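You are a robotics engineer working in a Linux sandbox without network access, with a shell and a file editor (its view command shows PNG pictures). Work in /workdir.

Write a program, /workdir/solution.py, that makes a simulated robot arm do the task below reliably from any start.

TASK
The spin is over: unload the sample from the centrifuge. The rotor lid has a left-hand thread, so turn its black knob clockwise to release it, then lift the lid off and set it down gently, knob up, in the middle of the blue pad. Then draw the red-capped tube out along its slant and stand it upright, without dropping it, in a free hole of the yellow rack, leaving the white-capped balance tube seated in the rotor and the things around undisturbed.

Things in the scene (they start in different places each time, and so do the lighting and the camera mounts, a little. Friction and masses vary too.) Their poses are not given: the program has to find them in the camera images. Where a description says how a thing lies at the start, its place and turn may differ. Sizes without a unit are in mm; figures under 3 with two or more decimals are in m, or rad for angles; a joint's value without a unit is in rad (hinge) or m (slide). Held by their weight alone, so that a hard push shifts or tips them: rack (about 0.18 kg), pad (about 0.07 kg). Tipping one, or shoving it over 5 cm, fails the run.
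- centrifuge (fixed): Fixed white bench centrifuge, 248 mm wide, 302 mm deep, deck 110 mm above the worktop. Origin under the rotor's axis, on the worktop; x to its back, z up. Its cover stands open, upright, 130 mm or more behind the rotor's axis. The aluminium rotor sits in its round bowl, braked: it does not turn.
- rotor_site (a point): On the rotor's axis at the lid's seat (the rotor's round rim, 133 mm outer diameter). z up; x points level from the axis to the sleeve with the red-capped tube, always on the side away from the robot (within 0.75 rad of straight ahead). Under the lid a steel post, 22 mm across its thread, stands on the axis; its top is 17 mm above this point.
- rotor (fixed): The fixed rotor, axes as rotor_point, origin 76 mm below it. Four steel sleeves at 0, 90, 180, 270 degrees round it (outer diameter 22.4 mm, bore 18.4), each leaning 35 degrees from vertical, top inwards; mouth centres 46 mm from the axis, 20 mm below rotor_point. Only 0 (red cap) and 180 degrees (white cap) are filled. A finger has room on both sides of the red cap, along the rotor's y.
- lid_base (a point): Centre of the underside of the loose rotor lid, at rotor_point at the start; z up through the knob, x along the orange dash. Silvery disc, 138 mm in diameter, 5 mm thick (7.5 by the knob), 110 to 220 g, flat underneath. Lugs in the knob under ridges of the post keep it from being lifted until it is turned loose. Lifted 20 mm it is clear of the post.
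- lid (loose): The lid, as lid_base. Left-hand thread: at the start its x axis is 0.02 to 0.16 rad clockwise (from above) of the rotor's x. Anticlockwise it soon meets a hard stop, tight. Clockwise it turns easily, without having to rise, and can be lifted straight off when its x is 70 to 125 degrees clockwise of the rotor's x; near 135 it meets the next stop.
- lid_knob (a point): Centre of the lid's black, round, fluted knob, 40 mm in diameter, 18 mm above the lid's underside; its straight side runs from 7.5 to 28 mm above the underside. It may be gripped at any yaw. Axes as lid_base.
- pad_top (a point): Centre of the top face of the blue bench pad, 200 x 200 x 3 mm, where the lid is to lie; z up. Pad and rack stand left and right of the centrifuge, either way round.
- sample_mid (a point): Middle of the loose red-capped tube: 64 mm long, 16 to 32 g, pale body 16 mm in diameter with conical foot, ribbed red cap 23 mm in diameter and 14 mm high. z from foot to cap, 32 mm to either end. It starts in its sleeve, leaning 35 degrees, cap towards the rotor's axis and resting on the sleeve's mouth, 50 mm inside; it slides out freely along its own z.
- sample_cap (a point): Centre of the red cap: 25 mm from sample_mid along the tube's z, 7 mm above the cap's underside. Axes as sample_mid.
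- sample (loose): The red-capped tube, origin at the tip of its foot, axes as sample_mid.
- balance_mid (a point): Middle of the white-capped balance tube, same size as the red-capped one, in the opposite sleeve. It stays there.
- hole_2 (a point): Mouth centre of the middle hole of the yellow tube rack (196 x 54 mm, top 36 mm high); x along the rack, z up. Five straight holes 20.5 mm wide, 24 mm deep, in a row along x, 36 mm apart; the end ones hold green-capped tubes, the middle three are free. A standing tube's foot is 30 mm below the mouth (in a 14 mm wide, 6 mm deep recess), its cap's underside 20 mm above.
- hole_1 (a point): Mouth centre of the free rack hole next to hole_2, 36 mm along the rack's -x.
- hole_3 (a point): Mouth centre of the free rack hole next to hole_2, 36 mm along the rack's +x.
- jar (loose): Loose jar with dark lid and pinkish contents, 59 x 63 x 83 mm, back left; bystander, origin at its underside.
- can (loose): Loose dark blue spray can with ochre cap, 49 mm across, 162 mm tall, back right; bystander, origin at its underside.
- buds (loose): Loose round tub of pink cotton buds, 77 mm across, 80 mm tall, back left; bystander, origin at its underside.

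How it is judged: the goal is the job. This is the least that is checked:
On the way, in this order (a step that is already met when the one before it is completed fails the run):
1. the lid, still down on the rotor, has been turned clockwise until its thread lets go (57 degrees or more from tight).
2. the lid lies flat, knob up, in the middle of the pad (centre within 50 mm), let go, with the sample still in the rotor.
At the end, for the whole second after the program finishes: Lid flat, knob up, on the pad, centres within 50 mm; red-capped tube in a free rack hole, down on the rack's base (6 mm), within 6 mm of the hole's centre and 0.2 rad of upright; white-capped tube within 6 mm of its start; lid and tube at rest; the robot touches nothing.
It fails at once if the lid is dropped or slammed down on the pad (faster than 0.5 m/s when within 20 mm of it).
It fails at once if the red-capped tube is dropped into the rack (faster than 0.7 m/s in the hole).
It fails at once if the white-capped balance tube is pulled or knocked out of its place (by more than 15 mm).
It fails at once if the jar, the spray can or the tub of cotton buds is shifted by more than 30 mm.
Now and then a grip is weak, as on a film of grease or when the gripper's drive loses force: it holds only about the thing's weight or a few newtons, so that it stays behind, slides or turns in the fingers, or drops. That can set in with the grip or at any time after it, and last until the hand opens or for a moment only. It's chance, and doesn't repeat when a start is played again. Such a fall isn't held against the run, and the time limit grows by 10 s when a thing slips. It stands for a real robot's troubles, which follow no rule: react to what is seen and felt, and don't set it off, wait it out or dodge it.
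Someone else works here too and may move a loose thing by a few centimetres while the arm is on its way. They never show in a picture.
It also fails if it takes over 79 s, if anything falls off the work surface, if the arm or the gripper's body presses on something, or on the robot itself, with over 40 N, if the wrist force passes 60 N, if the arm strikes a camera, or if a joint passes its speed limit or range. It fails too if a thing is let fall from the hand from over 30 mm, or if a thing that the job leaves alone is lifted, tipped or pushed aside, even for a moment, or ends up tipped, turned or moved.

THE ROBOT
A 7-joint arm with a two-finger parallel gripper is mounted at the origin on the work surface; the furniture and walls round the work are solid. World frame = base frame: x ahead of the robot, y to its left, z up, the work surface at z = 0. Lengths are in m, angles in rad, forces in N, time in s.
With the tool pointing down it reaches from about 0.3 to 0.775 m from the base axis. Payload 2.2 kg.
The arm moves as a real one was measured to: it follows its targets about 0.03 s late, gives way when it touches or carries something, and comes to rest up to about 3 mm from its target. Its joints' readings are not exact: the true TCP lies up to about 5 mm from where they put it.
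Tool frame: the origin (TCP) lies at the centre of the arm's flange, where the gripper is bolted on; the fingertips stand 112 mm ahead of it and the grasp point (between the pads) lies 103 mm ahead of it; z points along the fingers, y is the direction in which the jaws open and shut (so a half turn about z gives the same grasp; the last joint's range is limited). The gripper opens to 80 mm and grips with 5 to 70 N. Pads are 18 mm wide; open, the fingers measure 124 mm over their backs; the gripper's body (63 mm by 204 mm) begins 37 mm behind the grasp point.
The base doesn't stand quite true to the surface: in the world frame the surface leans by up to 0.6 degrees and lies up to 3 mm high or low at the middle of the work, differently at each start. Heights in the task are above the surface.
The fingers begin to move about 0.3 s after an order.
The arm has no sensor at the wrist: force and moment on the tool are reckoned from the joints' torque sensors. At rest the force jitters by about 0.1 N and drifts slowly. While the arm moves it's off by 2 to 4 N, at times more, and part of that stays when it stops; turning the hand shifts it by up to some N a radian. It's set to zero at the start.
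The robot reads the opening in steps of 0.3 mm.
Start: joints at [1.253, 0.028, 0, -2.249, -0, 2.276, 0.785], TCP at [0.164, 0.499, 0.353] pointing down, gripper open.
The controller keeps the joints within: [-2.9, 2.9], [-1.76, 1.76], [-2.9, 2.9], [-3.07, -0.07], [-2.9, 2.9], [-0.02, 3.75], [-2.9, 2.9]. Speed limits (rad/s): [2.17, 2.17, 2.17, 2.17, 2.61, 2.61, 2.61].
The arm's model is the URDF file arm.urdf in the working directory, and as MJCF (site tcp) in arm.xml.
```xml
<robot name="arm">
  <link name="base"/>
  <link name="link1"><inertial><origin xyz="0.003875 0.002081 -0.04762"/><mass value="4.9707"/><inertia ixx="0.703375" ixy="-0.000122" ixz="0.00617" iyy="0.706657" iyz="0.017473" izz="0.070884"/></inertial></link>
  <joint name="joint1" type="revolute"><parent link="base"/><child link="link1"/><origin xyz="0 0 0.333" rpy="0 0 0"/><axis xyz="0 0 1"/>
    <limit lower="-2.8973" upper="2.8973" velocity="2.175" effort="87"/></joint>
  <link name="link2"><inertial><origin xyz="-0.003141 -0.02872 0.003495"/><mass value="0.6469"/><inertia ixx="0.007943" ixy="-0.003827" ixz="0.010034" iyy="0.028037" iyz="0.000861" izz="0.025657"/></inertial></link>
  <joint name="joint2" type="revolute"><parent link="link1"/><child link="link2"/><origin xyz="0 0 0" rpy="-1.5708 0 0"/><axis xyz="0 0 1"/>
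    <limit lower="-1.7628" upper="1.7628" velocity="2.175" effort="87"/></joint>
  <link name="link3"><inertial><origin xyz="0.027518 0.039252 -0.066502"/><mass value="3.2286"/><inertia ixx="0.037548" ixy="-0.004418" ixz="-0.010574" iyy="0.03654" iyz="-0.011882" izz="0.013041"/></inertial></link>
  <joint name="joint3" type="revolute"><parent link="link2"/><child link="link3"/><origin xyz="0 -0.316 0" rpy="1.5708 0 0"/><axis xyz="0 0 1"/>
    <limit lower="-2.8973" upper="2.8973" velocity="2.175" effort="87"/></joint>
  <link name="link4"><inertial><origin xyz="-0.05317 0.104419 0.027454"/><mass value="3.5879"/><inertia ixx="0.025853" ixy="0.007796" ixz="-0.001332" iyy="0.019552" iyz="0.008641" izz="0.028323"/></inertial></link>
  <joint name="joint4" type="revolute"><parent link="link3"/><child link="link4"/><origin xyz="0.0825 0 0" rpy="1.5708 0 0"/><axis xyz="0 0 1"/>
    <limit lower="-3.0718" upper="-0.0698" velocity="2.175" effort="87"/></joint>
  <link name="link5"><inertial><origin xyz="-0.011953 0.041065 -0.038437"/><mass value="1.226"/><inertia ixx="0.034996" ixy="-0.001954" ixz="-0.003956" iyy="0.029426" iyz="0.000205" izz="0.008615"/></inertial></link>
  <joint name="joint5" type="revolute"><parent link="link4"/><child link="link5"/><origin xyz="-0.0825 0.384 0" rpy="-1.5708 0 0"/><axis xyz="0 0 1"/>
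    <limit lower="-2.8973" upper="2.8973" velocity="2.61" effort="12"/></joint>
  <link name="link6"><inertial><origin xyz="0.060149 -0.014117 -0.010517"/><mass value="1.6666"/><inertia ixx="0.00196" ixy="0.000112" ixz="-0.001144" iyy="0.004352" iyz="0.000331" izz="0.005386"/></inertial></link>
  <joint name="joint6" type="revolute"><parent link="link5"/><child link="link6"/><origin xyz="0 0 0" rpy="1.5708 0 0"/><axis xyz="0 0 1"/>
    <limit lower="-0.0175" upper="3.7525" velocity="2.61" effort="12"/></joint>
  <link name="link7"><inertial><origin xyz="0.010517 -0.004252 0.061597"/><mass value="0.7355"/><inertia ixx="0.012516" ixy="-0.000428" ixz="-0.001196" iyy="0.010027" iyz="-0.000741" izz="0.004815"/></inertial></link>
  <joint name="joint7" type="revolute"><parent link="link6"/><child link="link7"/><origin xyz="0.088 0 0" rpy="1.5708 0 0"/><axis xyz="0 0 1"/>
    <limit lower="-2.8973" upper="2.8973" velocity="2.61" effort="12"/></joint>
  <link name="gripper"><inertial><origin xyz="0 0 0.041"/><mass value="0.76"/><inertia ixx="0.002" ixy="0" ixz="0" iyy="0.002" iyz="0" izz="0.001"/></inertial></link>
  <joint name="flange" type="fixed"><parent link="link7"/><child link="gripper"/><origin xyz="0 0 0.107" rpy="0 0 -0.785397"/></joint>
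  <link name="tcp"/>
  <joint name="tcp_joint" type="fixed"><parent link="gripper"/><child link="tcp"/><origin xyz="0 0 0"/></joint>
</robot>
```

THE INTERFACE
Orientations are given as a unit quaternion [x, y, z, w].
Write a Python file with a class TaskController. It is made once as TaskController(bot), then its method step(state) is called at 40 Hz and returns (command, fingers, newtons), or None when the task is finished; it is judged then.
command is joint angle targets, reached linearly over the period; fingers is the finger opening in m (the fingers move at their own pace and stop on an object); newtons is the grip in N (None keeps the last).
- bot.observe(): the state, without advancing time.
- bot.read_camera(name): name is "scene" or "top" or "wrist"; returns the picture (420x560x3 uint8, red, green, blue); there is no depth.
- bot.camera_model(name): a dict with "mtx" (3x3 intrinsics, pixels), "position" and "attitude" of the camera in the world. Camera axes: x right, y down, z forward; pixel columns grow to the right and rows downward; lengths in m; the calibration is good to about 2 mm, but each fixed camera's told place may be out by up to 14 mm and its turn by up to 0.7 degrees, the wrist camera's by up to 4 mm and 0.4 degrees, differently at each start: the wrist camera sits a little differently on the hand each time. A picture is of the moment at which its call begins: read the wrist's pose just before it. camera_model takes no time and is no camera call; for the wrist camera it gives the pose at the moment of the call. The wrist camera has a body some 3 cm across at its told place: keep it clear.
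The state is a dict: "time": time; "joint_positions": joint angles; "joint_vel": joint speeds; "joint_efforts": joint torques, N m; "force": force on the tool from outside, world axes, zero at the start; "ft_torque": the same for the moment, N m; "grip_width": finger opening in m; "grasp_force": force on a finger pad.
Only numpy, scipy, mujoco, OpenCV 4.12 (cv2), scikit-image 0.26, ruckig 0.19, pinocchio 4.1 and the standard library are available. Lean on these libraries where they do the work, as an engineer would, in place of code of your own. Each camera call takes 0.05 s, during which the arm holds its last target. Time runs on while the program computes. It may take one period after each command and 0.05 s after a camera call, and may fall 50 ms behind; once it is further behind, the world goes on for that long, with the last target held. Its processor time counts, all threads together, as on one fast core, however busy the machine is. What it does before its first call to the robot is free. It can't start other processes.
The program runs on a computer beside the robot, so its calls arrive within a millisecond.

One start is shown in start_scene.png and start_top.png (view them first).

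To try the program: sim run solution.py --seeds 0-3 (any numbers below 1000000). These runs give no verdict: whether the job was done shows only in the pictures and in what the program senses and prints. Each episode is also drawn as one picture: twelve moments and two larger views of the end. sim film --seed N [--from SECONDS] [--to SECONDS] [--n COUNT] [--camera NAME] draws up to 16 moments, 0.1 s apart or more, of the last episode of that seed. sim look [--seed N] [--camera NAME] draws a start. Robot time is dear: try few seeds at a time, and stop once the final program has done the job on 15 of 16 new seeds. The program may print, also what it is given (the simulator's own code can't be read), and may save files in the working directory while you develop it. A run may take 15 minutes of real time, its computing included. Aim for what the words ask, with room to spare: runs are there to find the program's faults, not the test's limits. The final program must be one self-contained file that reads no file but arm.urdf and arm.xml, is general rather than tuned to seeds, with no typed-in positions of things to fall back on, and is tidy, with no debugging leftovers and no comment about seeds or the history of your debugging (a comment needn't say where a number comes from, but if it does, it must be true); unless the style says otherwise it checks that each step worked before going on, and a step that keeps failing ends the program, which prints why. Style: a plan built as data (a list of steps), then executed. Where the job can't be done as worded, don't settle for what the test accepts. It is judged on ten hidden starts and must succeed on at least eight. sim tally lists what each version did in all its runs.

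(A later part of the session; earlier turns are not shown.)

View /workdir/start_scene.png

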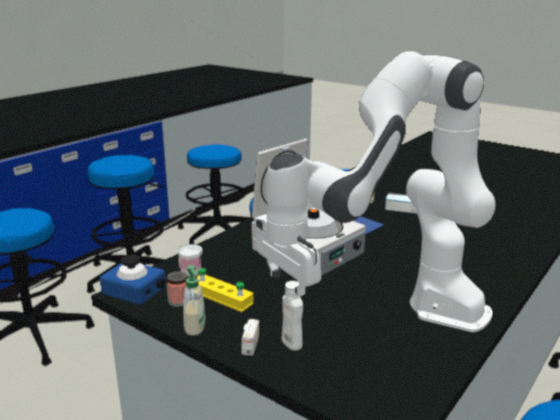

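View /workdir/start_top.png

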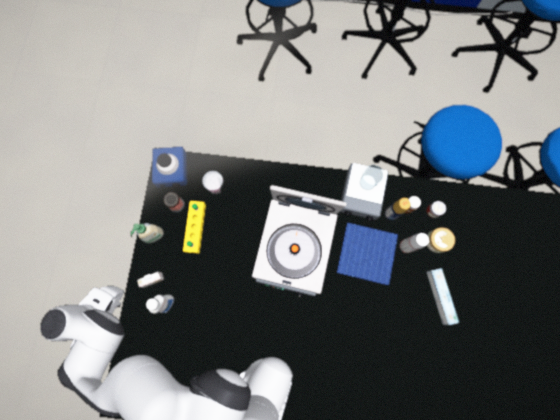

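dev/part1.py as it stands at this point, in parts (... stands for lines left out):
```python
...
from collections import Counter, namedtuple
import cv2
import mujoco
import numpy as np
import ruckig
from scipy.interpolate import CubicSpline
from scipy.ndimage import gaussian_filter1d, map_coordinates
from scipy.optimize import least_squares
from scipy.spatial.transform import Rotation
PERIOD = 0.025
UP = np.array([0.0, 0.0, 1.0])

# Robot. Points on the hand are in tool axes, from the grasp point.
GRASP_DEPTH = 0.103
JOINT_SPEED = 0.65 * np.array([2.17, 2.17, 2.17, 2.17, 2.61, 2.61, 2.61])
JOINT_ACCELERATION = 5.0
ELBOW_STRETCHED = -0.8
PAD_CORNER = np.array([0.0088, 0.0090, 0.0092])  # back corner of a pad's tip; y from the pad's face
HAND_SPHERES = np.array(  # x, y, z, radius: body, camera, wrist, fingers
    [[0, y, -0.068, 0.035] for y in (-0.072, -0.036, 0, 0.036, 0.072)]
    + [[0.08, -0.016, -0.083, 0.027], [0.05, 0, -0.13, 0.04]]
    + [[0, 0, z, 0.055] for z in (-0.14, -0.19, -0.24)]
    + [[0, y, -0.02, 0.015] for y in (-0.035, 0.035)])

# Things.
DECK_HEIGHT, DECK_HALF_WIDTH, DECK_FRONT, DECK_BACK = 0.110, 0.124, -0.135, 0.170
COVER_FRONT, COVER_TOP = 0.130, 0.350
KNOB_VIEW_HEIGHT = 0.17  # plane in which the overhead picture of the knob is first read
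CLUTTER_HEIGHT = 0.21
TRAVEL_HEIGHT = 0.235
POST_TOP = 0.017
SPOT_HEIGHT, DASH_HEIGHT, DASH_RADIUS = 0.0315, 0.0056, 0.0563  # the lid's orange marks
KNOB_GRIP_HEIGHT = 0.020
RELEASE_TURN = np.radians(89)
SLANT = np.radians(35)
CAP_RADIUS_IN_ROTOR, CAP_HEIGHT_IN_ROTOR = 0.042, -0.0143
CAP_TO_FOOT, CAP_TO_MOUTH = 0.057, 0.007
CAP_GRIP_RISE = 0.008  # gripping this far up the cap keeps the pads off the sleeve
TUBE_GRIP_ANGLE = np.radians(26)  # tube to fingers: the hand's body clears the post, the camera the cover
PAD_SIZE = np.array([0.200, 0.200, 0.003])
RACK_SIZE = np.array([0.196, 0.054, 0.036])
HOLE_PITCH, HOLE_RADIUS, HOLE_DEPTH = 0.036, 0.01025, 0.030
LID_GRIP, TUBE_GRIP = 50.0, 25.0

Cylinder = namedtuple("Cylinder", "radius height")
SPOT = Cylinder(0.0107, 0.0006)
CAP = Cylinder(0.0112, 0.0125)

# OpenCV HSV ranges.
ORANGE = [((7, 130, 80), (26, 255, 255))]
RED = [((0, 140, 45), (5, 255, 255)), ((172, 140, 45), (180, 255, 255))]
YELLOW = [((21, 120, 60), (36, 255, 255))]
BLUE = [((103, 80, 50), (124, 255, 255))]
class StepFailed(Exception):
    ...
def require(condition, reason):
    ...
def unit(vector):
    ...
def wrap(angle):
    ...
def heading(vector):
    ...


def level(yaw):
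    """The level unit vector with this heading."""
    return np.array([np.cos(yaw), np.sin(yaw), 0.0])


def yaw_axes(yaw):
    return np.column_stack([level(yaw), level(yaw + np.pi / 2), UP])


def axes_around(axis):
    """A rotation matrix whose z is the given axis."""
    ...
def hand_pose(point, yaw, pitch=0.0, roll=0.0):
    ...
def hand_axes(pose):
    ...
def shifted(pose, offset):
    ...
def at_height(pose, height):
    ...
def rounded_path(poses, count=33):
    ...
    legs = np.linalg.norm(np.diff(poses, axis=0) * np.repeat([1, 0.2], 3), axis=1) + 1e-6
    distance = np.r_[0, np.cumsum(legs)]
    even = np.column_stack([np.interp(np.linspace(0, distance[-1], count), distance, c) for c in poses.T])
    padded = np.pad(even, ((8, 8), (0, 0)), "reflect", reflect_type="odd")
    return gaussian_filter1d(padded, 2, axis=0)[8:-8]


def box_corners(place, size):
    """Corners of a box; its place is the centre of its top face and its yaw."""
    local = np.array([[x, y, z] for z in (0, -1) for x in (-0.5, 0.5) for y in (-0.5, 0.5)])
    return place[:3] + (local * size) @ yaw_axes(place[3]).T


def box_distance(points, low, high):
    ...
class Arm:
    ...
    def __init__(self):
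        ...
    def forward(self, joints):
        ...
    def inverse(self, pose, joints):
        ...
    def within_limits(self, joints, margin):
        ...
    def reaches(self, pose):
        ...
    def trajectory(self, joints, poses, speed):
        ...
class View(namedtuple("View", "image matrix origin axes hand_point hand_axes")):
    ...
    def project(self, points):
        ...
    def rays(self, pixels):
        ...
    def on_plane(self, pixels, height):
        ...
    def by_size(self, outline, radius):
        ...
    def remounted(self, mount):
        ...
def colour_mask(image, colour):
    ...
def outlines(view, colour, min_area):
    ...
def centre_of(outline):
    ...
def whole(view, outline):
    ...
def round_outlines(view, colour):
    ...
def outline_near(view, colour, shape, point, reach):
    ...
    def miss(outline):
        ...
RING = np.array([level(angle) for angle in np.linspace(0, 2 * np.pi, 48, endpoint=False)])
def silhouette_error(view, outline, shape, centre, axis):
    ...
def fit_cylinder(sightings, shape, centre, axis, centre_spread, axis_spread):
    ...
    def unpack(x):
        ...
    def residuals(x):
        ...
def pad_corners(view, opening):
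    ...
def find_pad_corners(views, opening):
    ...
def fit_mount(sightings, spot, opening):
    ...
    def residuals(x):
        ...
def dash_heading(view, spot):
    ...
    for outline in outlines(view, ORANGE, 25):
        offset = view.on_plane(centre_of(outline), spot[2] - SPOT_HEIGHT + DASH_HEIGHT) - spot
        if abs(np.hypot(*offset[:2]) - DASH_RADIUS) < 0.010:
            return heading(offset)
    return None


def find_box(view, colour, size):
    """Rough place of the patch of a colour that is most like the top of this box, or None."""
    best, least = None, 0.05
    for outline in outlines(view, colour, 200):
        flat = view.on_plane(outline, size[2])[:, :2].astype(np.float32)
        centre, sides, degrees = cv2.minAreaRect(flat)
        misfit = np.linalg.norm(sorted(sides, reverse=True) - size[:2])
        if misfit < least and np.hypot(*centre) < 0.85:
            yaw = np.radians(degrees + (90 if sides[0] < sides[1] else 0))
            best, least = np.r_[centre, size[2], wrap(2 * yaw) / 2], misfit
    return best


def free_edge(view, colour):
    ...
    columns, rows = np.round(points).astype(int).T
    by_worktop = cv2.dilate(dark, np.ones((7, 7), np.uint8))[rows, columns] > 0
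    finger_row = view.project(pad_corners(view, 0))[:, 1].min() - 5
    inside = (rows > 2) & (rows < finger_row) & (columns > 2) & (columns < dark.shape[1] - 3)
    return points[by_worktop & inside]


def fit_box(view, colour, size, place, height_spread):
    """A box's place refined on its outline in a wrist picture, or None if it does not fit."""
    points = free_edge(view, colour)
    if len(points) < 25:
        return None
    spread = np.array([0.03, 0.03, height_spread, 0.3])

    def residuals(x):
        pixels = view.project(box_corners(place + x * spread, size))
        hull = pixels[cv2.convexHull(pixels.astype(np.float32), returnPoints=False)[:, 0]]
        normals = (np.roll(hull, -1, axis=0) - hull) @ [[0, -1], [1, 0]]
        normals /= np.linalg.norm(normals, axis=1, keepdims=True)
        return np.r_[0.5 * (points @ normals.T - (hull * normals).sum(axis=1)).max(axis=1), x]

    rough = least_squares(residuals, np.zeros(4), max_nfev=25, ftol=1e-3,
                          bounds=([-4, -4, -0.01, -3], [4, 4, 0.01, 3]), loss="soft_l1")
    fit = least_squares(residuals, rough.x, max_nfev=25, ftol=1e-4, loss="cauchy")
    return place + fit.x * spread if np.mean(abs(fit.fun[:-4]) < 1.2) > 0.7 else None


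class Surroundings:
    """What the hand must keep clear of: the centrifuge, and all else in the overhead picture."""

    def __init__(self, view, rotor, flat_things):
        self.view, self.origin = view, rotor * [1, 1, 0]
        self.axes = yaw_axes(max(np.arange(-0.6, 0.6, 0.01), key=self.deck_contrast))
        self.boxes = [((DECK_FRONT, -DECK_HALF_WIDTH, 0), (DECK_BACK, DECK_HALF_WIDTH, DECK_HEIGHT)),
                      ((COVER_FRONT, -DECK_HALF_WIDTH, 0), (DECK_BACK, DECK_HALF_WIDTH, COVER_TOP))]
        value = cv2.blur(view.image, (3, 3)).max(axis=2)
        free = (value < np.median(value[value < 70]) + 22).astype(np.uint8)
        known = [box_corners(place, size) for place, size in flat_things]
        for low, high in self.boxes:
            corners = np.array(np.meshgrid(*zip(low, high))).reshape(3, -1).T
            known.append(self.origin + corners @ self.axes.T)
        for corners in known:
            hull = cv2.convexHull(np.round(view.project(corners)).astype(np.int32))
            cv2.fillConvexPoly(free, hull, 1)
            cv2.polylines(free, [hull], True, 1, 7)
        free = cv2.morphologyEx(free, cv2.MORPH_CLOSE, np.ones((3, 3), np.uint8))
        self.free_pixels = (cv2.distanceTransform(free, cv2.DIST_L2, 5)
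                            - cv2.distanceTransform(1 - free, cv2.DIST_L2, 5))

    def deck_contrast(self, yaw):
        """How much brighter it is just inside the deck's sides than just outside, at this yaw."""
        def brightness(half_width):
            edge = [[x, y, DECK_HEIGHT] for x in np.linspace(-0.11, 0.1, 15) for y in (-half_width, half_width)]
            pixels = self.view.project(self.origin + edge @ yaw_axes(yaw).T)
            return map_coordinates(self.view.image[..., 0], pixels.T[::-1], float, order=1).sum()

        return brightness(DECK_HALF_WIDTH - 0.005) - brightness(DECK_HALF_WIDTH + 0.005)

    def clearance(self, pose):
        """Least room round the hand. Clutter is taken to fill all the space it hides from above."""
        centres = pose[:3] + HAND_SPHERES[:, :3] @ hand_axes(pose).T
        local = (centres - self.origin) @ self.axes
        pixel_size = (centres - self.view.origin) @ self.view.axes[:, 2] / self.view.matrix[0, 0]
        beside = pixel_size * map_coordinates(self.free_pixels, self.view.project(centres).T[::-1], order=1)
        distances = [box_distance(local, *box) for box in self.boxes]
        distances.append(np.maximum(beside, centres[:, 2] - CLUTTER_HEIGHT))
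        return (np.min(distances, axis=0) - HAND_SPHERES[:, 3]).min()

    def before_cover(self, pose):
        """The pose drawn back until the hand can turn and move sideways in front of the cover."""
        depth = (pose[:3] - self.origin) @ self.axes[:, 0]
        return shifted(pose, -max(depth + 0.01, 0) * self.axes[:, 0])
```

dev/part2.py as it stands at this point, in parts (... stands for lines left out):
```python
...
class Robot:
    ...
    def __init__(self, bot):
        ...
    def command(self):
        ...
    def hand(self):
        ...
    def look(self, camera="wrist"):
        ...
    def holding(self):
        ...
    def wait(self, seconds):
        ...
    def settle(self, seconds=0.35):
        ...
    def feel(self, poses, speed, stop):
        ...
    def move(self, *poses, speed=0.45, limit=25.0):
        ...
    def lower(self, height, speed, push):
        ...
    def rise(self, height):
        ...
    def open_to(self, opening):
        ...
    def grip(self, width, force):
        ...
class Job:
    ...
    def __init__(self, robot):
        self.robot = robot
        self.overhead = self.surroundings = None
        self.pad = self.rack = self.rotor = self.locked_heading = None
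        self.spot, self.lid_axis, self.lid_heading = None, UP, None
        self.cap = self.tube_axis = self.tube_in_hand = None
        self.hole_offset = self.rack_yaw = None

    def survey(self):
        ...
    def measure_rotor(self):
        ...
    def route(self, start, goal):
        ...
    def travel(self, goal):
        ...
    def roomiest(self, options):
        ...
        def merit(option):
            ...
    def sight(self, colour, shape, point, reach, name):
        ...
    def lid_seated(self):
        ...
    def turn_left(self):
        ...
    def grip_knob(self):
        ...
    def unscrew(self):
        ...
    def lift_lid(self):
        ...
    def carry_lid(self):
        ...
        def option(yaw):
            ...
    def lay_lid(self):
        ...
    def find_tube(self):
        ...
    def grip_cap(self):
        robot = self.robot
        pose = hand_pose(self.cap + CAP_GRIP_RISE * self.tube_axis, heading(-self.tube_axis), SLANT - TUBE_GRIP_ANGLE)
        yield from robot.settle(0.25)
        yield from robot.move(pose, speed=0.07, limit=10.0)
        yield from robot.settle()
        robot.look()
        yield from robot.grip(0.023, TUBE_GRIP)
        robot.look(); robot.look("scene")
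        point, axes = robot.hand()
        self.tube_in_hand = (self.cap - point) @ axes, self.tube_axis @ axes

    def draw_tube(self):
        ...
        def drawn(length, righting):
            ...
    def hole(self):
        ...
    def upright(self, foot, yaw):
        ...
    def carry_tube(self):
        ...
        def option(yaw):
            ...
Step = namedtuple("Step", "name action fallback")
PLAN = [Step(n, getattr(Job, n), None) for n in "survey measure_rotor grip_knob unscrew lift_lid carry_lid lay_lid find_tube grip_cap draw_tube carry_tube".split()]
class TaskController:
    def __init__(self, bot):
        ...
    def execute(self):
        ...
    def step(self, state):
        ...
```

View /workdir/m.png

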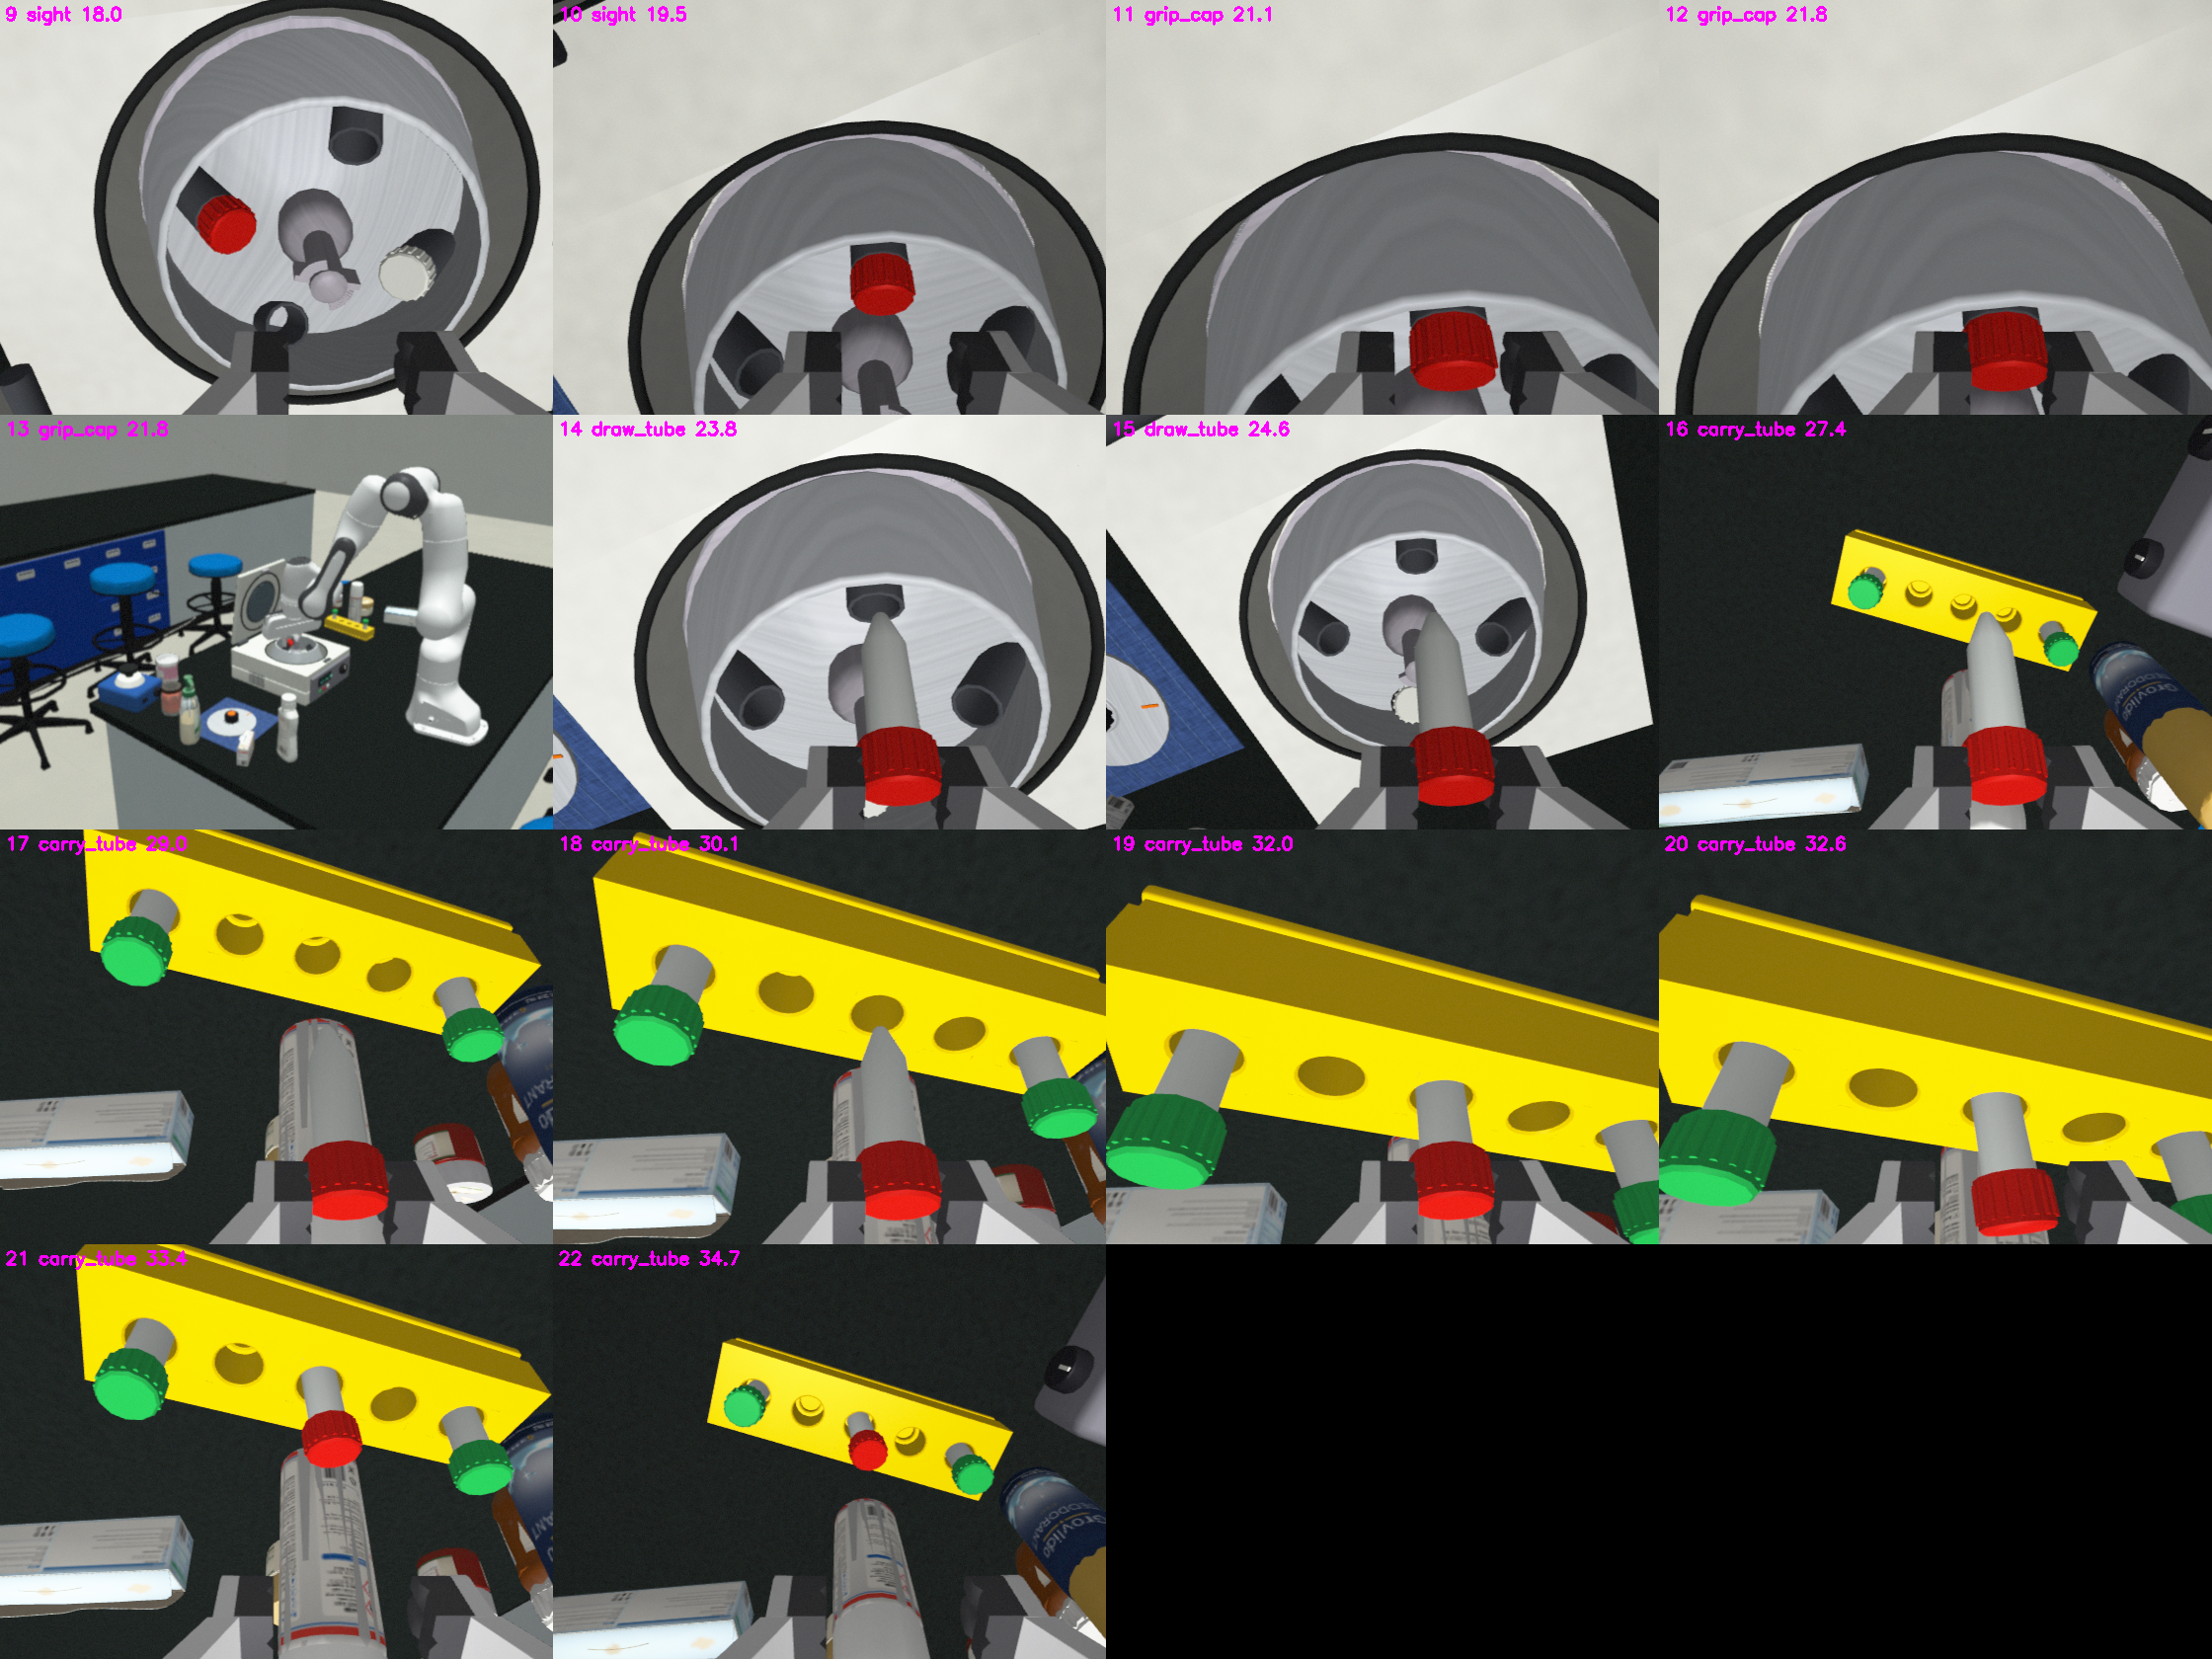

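```bash
cd /workdir; cp dev/r_29335.pkl dev/first_ok.pkl; python3 - <<'E'
s=open('dev/part1.py').read()
def rep(a,b):
    global s
    assert a in s,a
    s=s.replace(a,b)
a=s.index('def box_corners');b=s.index('class Arm')
s=s[:a]+'''def box_corners(size):
    """Corners of a box, from the centre of its top face."""
    return np.array([[x, y, z] for z in (0, -1) for x in (-0.5, 0.5) for y in (-0.5, 0.5)]) * size


def placed(points, place):
    """A thing's points in the world. A place is the centre of the thing's top face, and its yaw."""
    return place[:3] + points @ yaw_axes(place[3]).T


def box_distance(points, place, size):
    """Signed distance of points from a box."""
    excess = abs((points - place[:3]) @ yaw_axes(place[3]) + size[2] / 2 * UP) - size / 2
    return np.linalg.norm(np.maximum(excess, 0), axis=1) + np.minimum(excess.max(axis=1), 0)


'''+s[b:]
rep('''DECK_HEIGHT, DECK_HALF_WIDTH, DECK_FRONT, DECK_BACK = 0.110, 0.124, -0.135, 0.170
COVER_FRONT, COVER_TOP = 0.130, 0.350
''','''DECK_SIZE, DECK_BEHIND_AXIS = np.array([0.302, 0.248, 0.110]), 0.016
COVER_SIZE, COVER_BEHIND_AXIS = np.array([0.040, 0.248, 0.350]), 0.150
''')
rep('''HOLE_PITCH, HOLE_RADIUS, HOLE_DEPTH = 0.036, 0.01025, 0.030
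''','''RACK_FEET = np.array([[x, y, -0.034] for x in (-0.094, 0.094) for y in (-0.030, 0.030)])
HOLE_PITCH, HOLE_DEPTH = 0.036, 0.030
GREEN_TUBE_SIZE = np.array([0.023, 0.023, 0.034])
KNOB_WIDTH, KNOB_OPENING, CAP_WIDTH, CAP_OPENING = 0.038, 0.056, 0.021, 0.032
''')
rep("CAP_GRIP_RISE =","""TUBE_PROFILE = np.array(  # distance below the cap's centre, radius
    [[depth, 0.008] for depth in (0.015, 0.025, 0.035, 0.042)]
    + list(np.linspace([0.047, 0.007], [0.055, 0.003], 5)))
CAP_GRIP_RISE =""")
rep("(-0.14, -0.19, -0.24)","(-0.14, -0.19, -0.24, -0.28)")
rep("ELBOW_STRETCHED = -0.8\n","ELBOW_STRETCHED = -0.8\nHAND_YAWS = np.arange(-2.6, 4.1, 0.2)\n")
rep("def fit_box(view, colour, size, place, height_spread)","def fit_box(view, colour, corners, place, height_spread)")
rep("box_corners(place + x * spread, size)","placed(corners, place + x * spread)")
rep("def find_box(",'''def orangeness(image):
    red, green, blue = cv2.split(cv2.blur(image, (3, 3)).astype(np.float32))
    return np.minimum(red - green, green - blue)


def redness(image):
    red, green, blue = cv2.split(cv2.blur(image, (3, 3)).astype(np.float32))
    return red - green - np.maximum(green - blue, 0)


def strongest_point(view, score, height):
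    """Where within the arm's reach a colour score peaks in an overhead picture, or None."""
    pixels = np.argwhere(score > 55)
    points = view.on_plane(pixels[:, ::-1].astype(float), height)
    weight = score[tuple(pixels.T)] * (np.hypot(points[:, 0], points[:, 1]) < 0.8)
    if not weight.any():
        return None
    near_peak = np.linalg.norm(points - points[weight.argmax()], axis=1) < 0.02
    return np.average(points, axis=0, weights=weight * near_peak)


def tube_evidence(view, cap, axes):
    """For each axis, how plainly the picture shows the edges of a pale tube below the cap."""
    def colours(points):
        pixels = view.project(points).astype(np.float32)
        return cv2.remap(image, pixels[..., 0], pixels[..., 1], cv2.INTER_LINEAR,
                         borderMode=cv2.BORDER_REPLICATE).astype(float)

    def edge(margin):
        spine = cap - TUBE_PROFILE[:, :1] * axes[:, None]
        flank = (TUBE_PROFILE[:, 1:] + margin) * across[:, None]
        tip = cap - (CAP_TO_FOOT + margin) * axes[:, None]
        return np.concatenate([spine + flank, spine - flank, tip, tip], axis=1)

    image = cv2.GaussianBlur(view.image, (0, 0), 1.3)
    across = np.cross(axes, cap - view.origin)
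    across /= np.linalg.norm(across, axis=1, keepdims=True)
    inside, outside = colours(edge(-0.0008)), colours(edge(0.0008))
    pale = (inside.min(axis=2) > 50) & (np.ptp(inside, axis=2) < 0.3 * inside.max(axis=2))
    return (pale * np.sqrt(np.linalg.norm(inside - outside, axis=2))).mean(axis=1)


def fit_loose_tube(sightings, cap):
    """Cap centre, axis and pixel misfit of a tube that may lie any way."""
    def best(tilts, yaws):
        options = np.array([(tilt, yaw) for tilt in tilts for yaw in yaws])
        axes = np.array([slanted(*option) for option in options])
        return options[sum(tube_evidence(view, cap, axes) for view, _ in sightings).argmax()]

    cap = min((fit_cylinder(sightings, CAP, cap, axis, 0.05, 2.0) for axis in np.eye(3)), key=lambda fit: fit[2])[0]
    tilt, yaw = best(np.arange(0, 2.0, 0.05), np.arange(-np.pi, np.pi, 0.04))
    return fit_cylinder(sightings, CAP, cap, slanted(tilt, yaw), 0.01, 0.005)


def fit_held_tube(view, outline, cap, angle):
    """The held tube's cap centre in tool axes and its angle to the fingers, from a guess of both."""
    def axis(turn):
        return view.hand_axes @ [-np.sin(turn), 0, -np.cos(turn)]

    guess = view.hand_point + view.hand_axes @ cap
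    angles = np.arange(-0.5, 1.25, 0.008)
    axes, bias = np.array([axis(turn) for turn in angles]), np.minimum(5 * abs(angles - angle), 1.0)
    for _ in range(2):
        centre = fit_cylinder([(view, outline)], CAP, guess, axis(angle), 0.002, 0.3)[0]
        angle = angles[np.argmax(tube_evidence(view, centre, axes) - bias)]
    return (centre - view.hand_point) @ view.hand_axes, angle


def find_box(''')
rep("def yaw_axes(",'''def slanted(tilt, yaw):
    """The axis of a tube tilted from upright, with its foot pointing along the heading."""
    return np.cos(tilt) * UP - np.sin(tilt) * level(yaw)


def yaw_axes(''')
a=s.index('class Surroundings')
s=s[:a]+'''class Surroundings:
    """What the hand must keep clear of: centrifuge, rack, and all else in the overhead picture."""

    def __init__(self, view, rotor):
        self.view, self.rotor = view, rotor
        self.yaw = max(np.arange(-0.6, 0.6, 0.01), key=self.deck_contrast)
        self.free = np.ones(view.image.shape[:2], np.uint8)
        self.solids = self.free_pixels = None

    def deck_contrast(self, yaw):
        """How much brighter it is just inside the deck's sides than just outside, at this yaw."""
        def brightness(half_width):
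            edge = np.array([[x, y, 0] for x in np.linspace(-0.11, 0.1, 15) for y in (-half_width, half_width)])
            pixels = self.view.project(placed(edge, np.r_[self.rotor[:2], DECK_SIZE[2], yaw]))
            return map_coordinates(self.view.image[..., 0], pixels.T[::-1], float, order=1).sum()

        return brightness(DECK_SIZE[1] / 2 - 0.005) - brightness(DECK_SIZE[1] / 2 + 0.005)

    def update(self, image, links, pad, rack):
        """Take in a new overhead picture, except where the arm's links may hide the bench."""
        self.solids = [(rack, RACK_SIZE)]
        for end in (-2 * HOLE_PITCH, 2 * HOLE_PITCH):
            top = placed(np.array([end, 0, GREEN_TUBE_SIZE[2]]), rack)
            self.solids.append((np.r_[top, rack[3]], GREEN_TUBE_SIZE))
        for size, behind in ((DECK_SIZE, DECK_BEHIND_AXIS), (COVER_SIZE, COVER_BEHIND_AXIS)):
            centre = self.rotor + behind * level(self.yaw)
            self.solids.append((np.r_[centre[:2], size[2], self.yaw], size))

        value = cv2.blur(image, (3, 3)).max(axis=2)
        free = (value < np.median(value[value < 70]) + 22).astype(np.uint8)
        for place, size in self.solids + [(pad, PAD_SIZE)]:
            hull = cv2.convexHull(np.round(self.view.project(placed(box_corners(size), place))).astype(np.int32))
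            cv2.fillConvexPoly(free, hull, 1)
            cv2.polylines(free, [hull], True, 1, 7)
        free = cv2.morphologyEx(free, cv2.MORPH_CLOSE, np.ones((3, 3), np.uint8))
        hidden = np.zeros_like(free)
        for point in np.linspace(links[:-1], links[1:], 5).reshape(-1, 3):
            cv2.circle(hidden, self.view.project(point).astype(int).tolist(), int(0.14 / self.pixel_size(point)), 1, -1)
        self.free = np.where(hidden, self.free, free)
        self.free_pixels = (cv2.distanceTransform(self.free, cv2.DIST_L2, 5)
                            - cv2.distanceTransform(1 - self.free, cv2.DIST_L2, 5))

    def pixel_size(self, points):
        return (points - self.view.origin) @ self.view.axes[:, 2] / self.view.matrix[0, 0]

    def clearances(self, poses):
        """Least room round each part of the hand. Clutter is taken to fill all it hides from above."""
        centres = np.vstack([pose[:3] + HAND_SPHERES[:, :3] @ hand_axes(pose).T for pose in poses])
        beside = map_coordinates(self.free_pixels, self.view.project(centres).T[::-1], order=1)
        distances = [box_distance(centres, *solid) for solid in self.solids]
        distances += [np.maximum(beside * self.pixel_size(centres), centres[:, 2] - CLUTTER_HEIGHT), centres[:, 2]]
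        return np.reshape(distances, (-1, len(HAND_SPHERES))).min(axis=0) - HAND_SPHERES[:, 3]

    def before_cover(self, pose):
        """The pose drawn back until the hand can turn and move sideways in front of the cover."""
        depth = (pose[:3] - self.rotor) @ level(self.yaw)
        return shifted(pose, -max(depth + 0.01, 0) * level(self.yaw))


'''
open('dev/part1.py','w').write(s)
E
cat > dev/a6.py <<'E'
import sys,pickle,time;sys.path.insert(0,'dev')
from part1 import *
np.set_printoptions(precision=4,suppress=True,linewidth=150)
P,L,J=pickle.load(open('dev/first_ok.pkl','rb'));V=[View(p[2],*p[3]) for p in P]
cap,ax=J['tube_in_hand'];ang=np.arctan2(-ax[0],-ax[2]);print(cap,ang);o=[]
def dots(im,v,pts,c):
    for p in v.project(pts):cv2.circle(im,tuple(np.round((p+.5)*3-.5).astype(int)),1,c,-1)
for i in(14,15,16,17,18,21,22):
    v=V[i];im=cv2.resize(v.image[...,::-1],None,fx=3,fy=3)
    if i<19:
      ol=outline_near(v,RED,CAP,v.hand_point,.04);t=time.time();c,a=fit_held_tube(v,ol,cap,ang);print(i,c,a,time.time()-t,fit_held_tube(v,ol,cap,ang+.3)[1],fit_held_tube(v,ol,cap,0)[1])
      A=v.hand_axes@[-np.sin(a),0,-np.cos(a)];C=v.hand_point+v.hand_axes@c;s=unit(np.cross(A,C-v.origin))
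      dots(im,v,np.array([C-d*A+k*r*s for d,r in list(TUBE_PROFILE)+[(.057,0)] for k in(-1,1)]),(0,0,255))
    if i>15:
      r=fit_box(v,YELLOW,np.vstack([box_corners(RACK_SIZE),RACK_FEET]),J['rack']+[.02,.02,.004,.1],.004);print('   ',r)
      for h in(-1,0,1):dots(im,v,placed(RING*.01025+[h*.036,0,0],r),(255,0,0))
      dots(im,v,placed(np.vstack([box_corners(RACK_SIZE),RACK_FEET]),r),(255,0,255))
    if i in(16,17,18,21):o.append(im[0:1000,500:1680])
cv2.imwrite('m.png',np.vstack([np.hstack(o[:2]),np.hstack(o[2:])]))
t=time.time();print(fit_loose_tube([(V[i],outline_near(V[i],RED,CAP,r[:3]+.03*UP,.05)) for i in(21,22)],r[:3]),time.time()-t)
E
python3 dev/a6.py
```

View /workdir/m.png

```text
[ 0.0035 -0.      0.0073] 0.45317552901337066
14 [0.0021 0.0002 0.0086] 0.46000000000000085 0.018161773681640625 0.46800000000000086 0.46800000000000086
15 [0.0024 0.0002 0.0083] 0.46000000000000085 0.016880035400390625 0.46000000000000085 0.46000000000000085
16 [0.0024 0.0001 0.0085] 0.45200000000000085 0.016582965850830078 0.45200000000000085 0.45200000000000085
    [ 0.5195 -0.3931  0.0293 -0.0744]
17 [0.0027 0.0001 0.0082] 0.596000000000001 0.019435405731201172 0.596000000000001 0.596000000000001
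    [ 0.5176 -0.3956  0.0266 -0.0744]
18 [0.0027 0.     0.0081] 0.44400000000000084 0.017011404037475586 0.44400000000000084 0.44400000000000084
    [ 0.5175 -0.3955  0.0276 -0.0756]
    None
Traceback (most recent call last):
  File "/workdir/dev/a6.py", line 16, in <module>
    for h in(-1,0,1):dots(im,v,placed(RING*.01025+[h*.036,0,0],r),(255,0,0))
                               ~~~~~~^^^^^^^^^^^^^^^^^^^^^^^^^^^^
  File "/workdir/dev/part1.py", line 148, in placed
    return place[:3] + points @ yaw_axes(place[3]).T
           ~~~~~^^^^
TypeError: 'NoneType' object is not subscriptable
```

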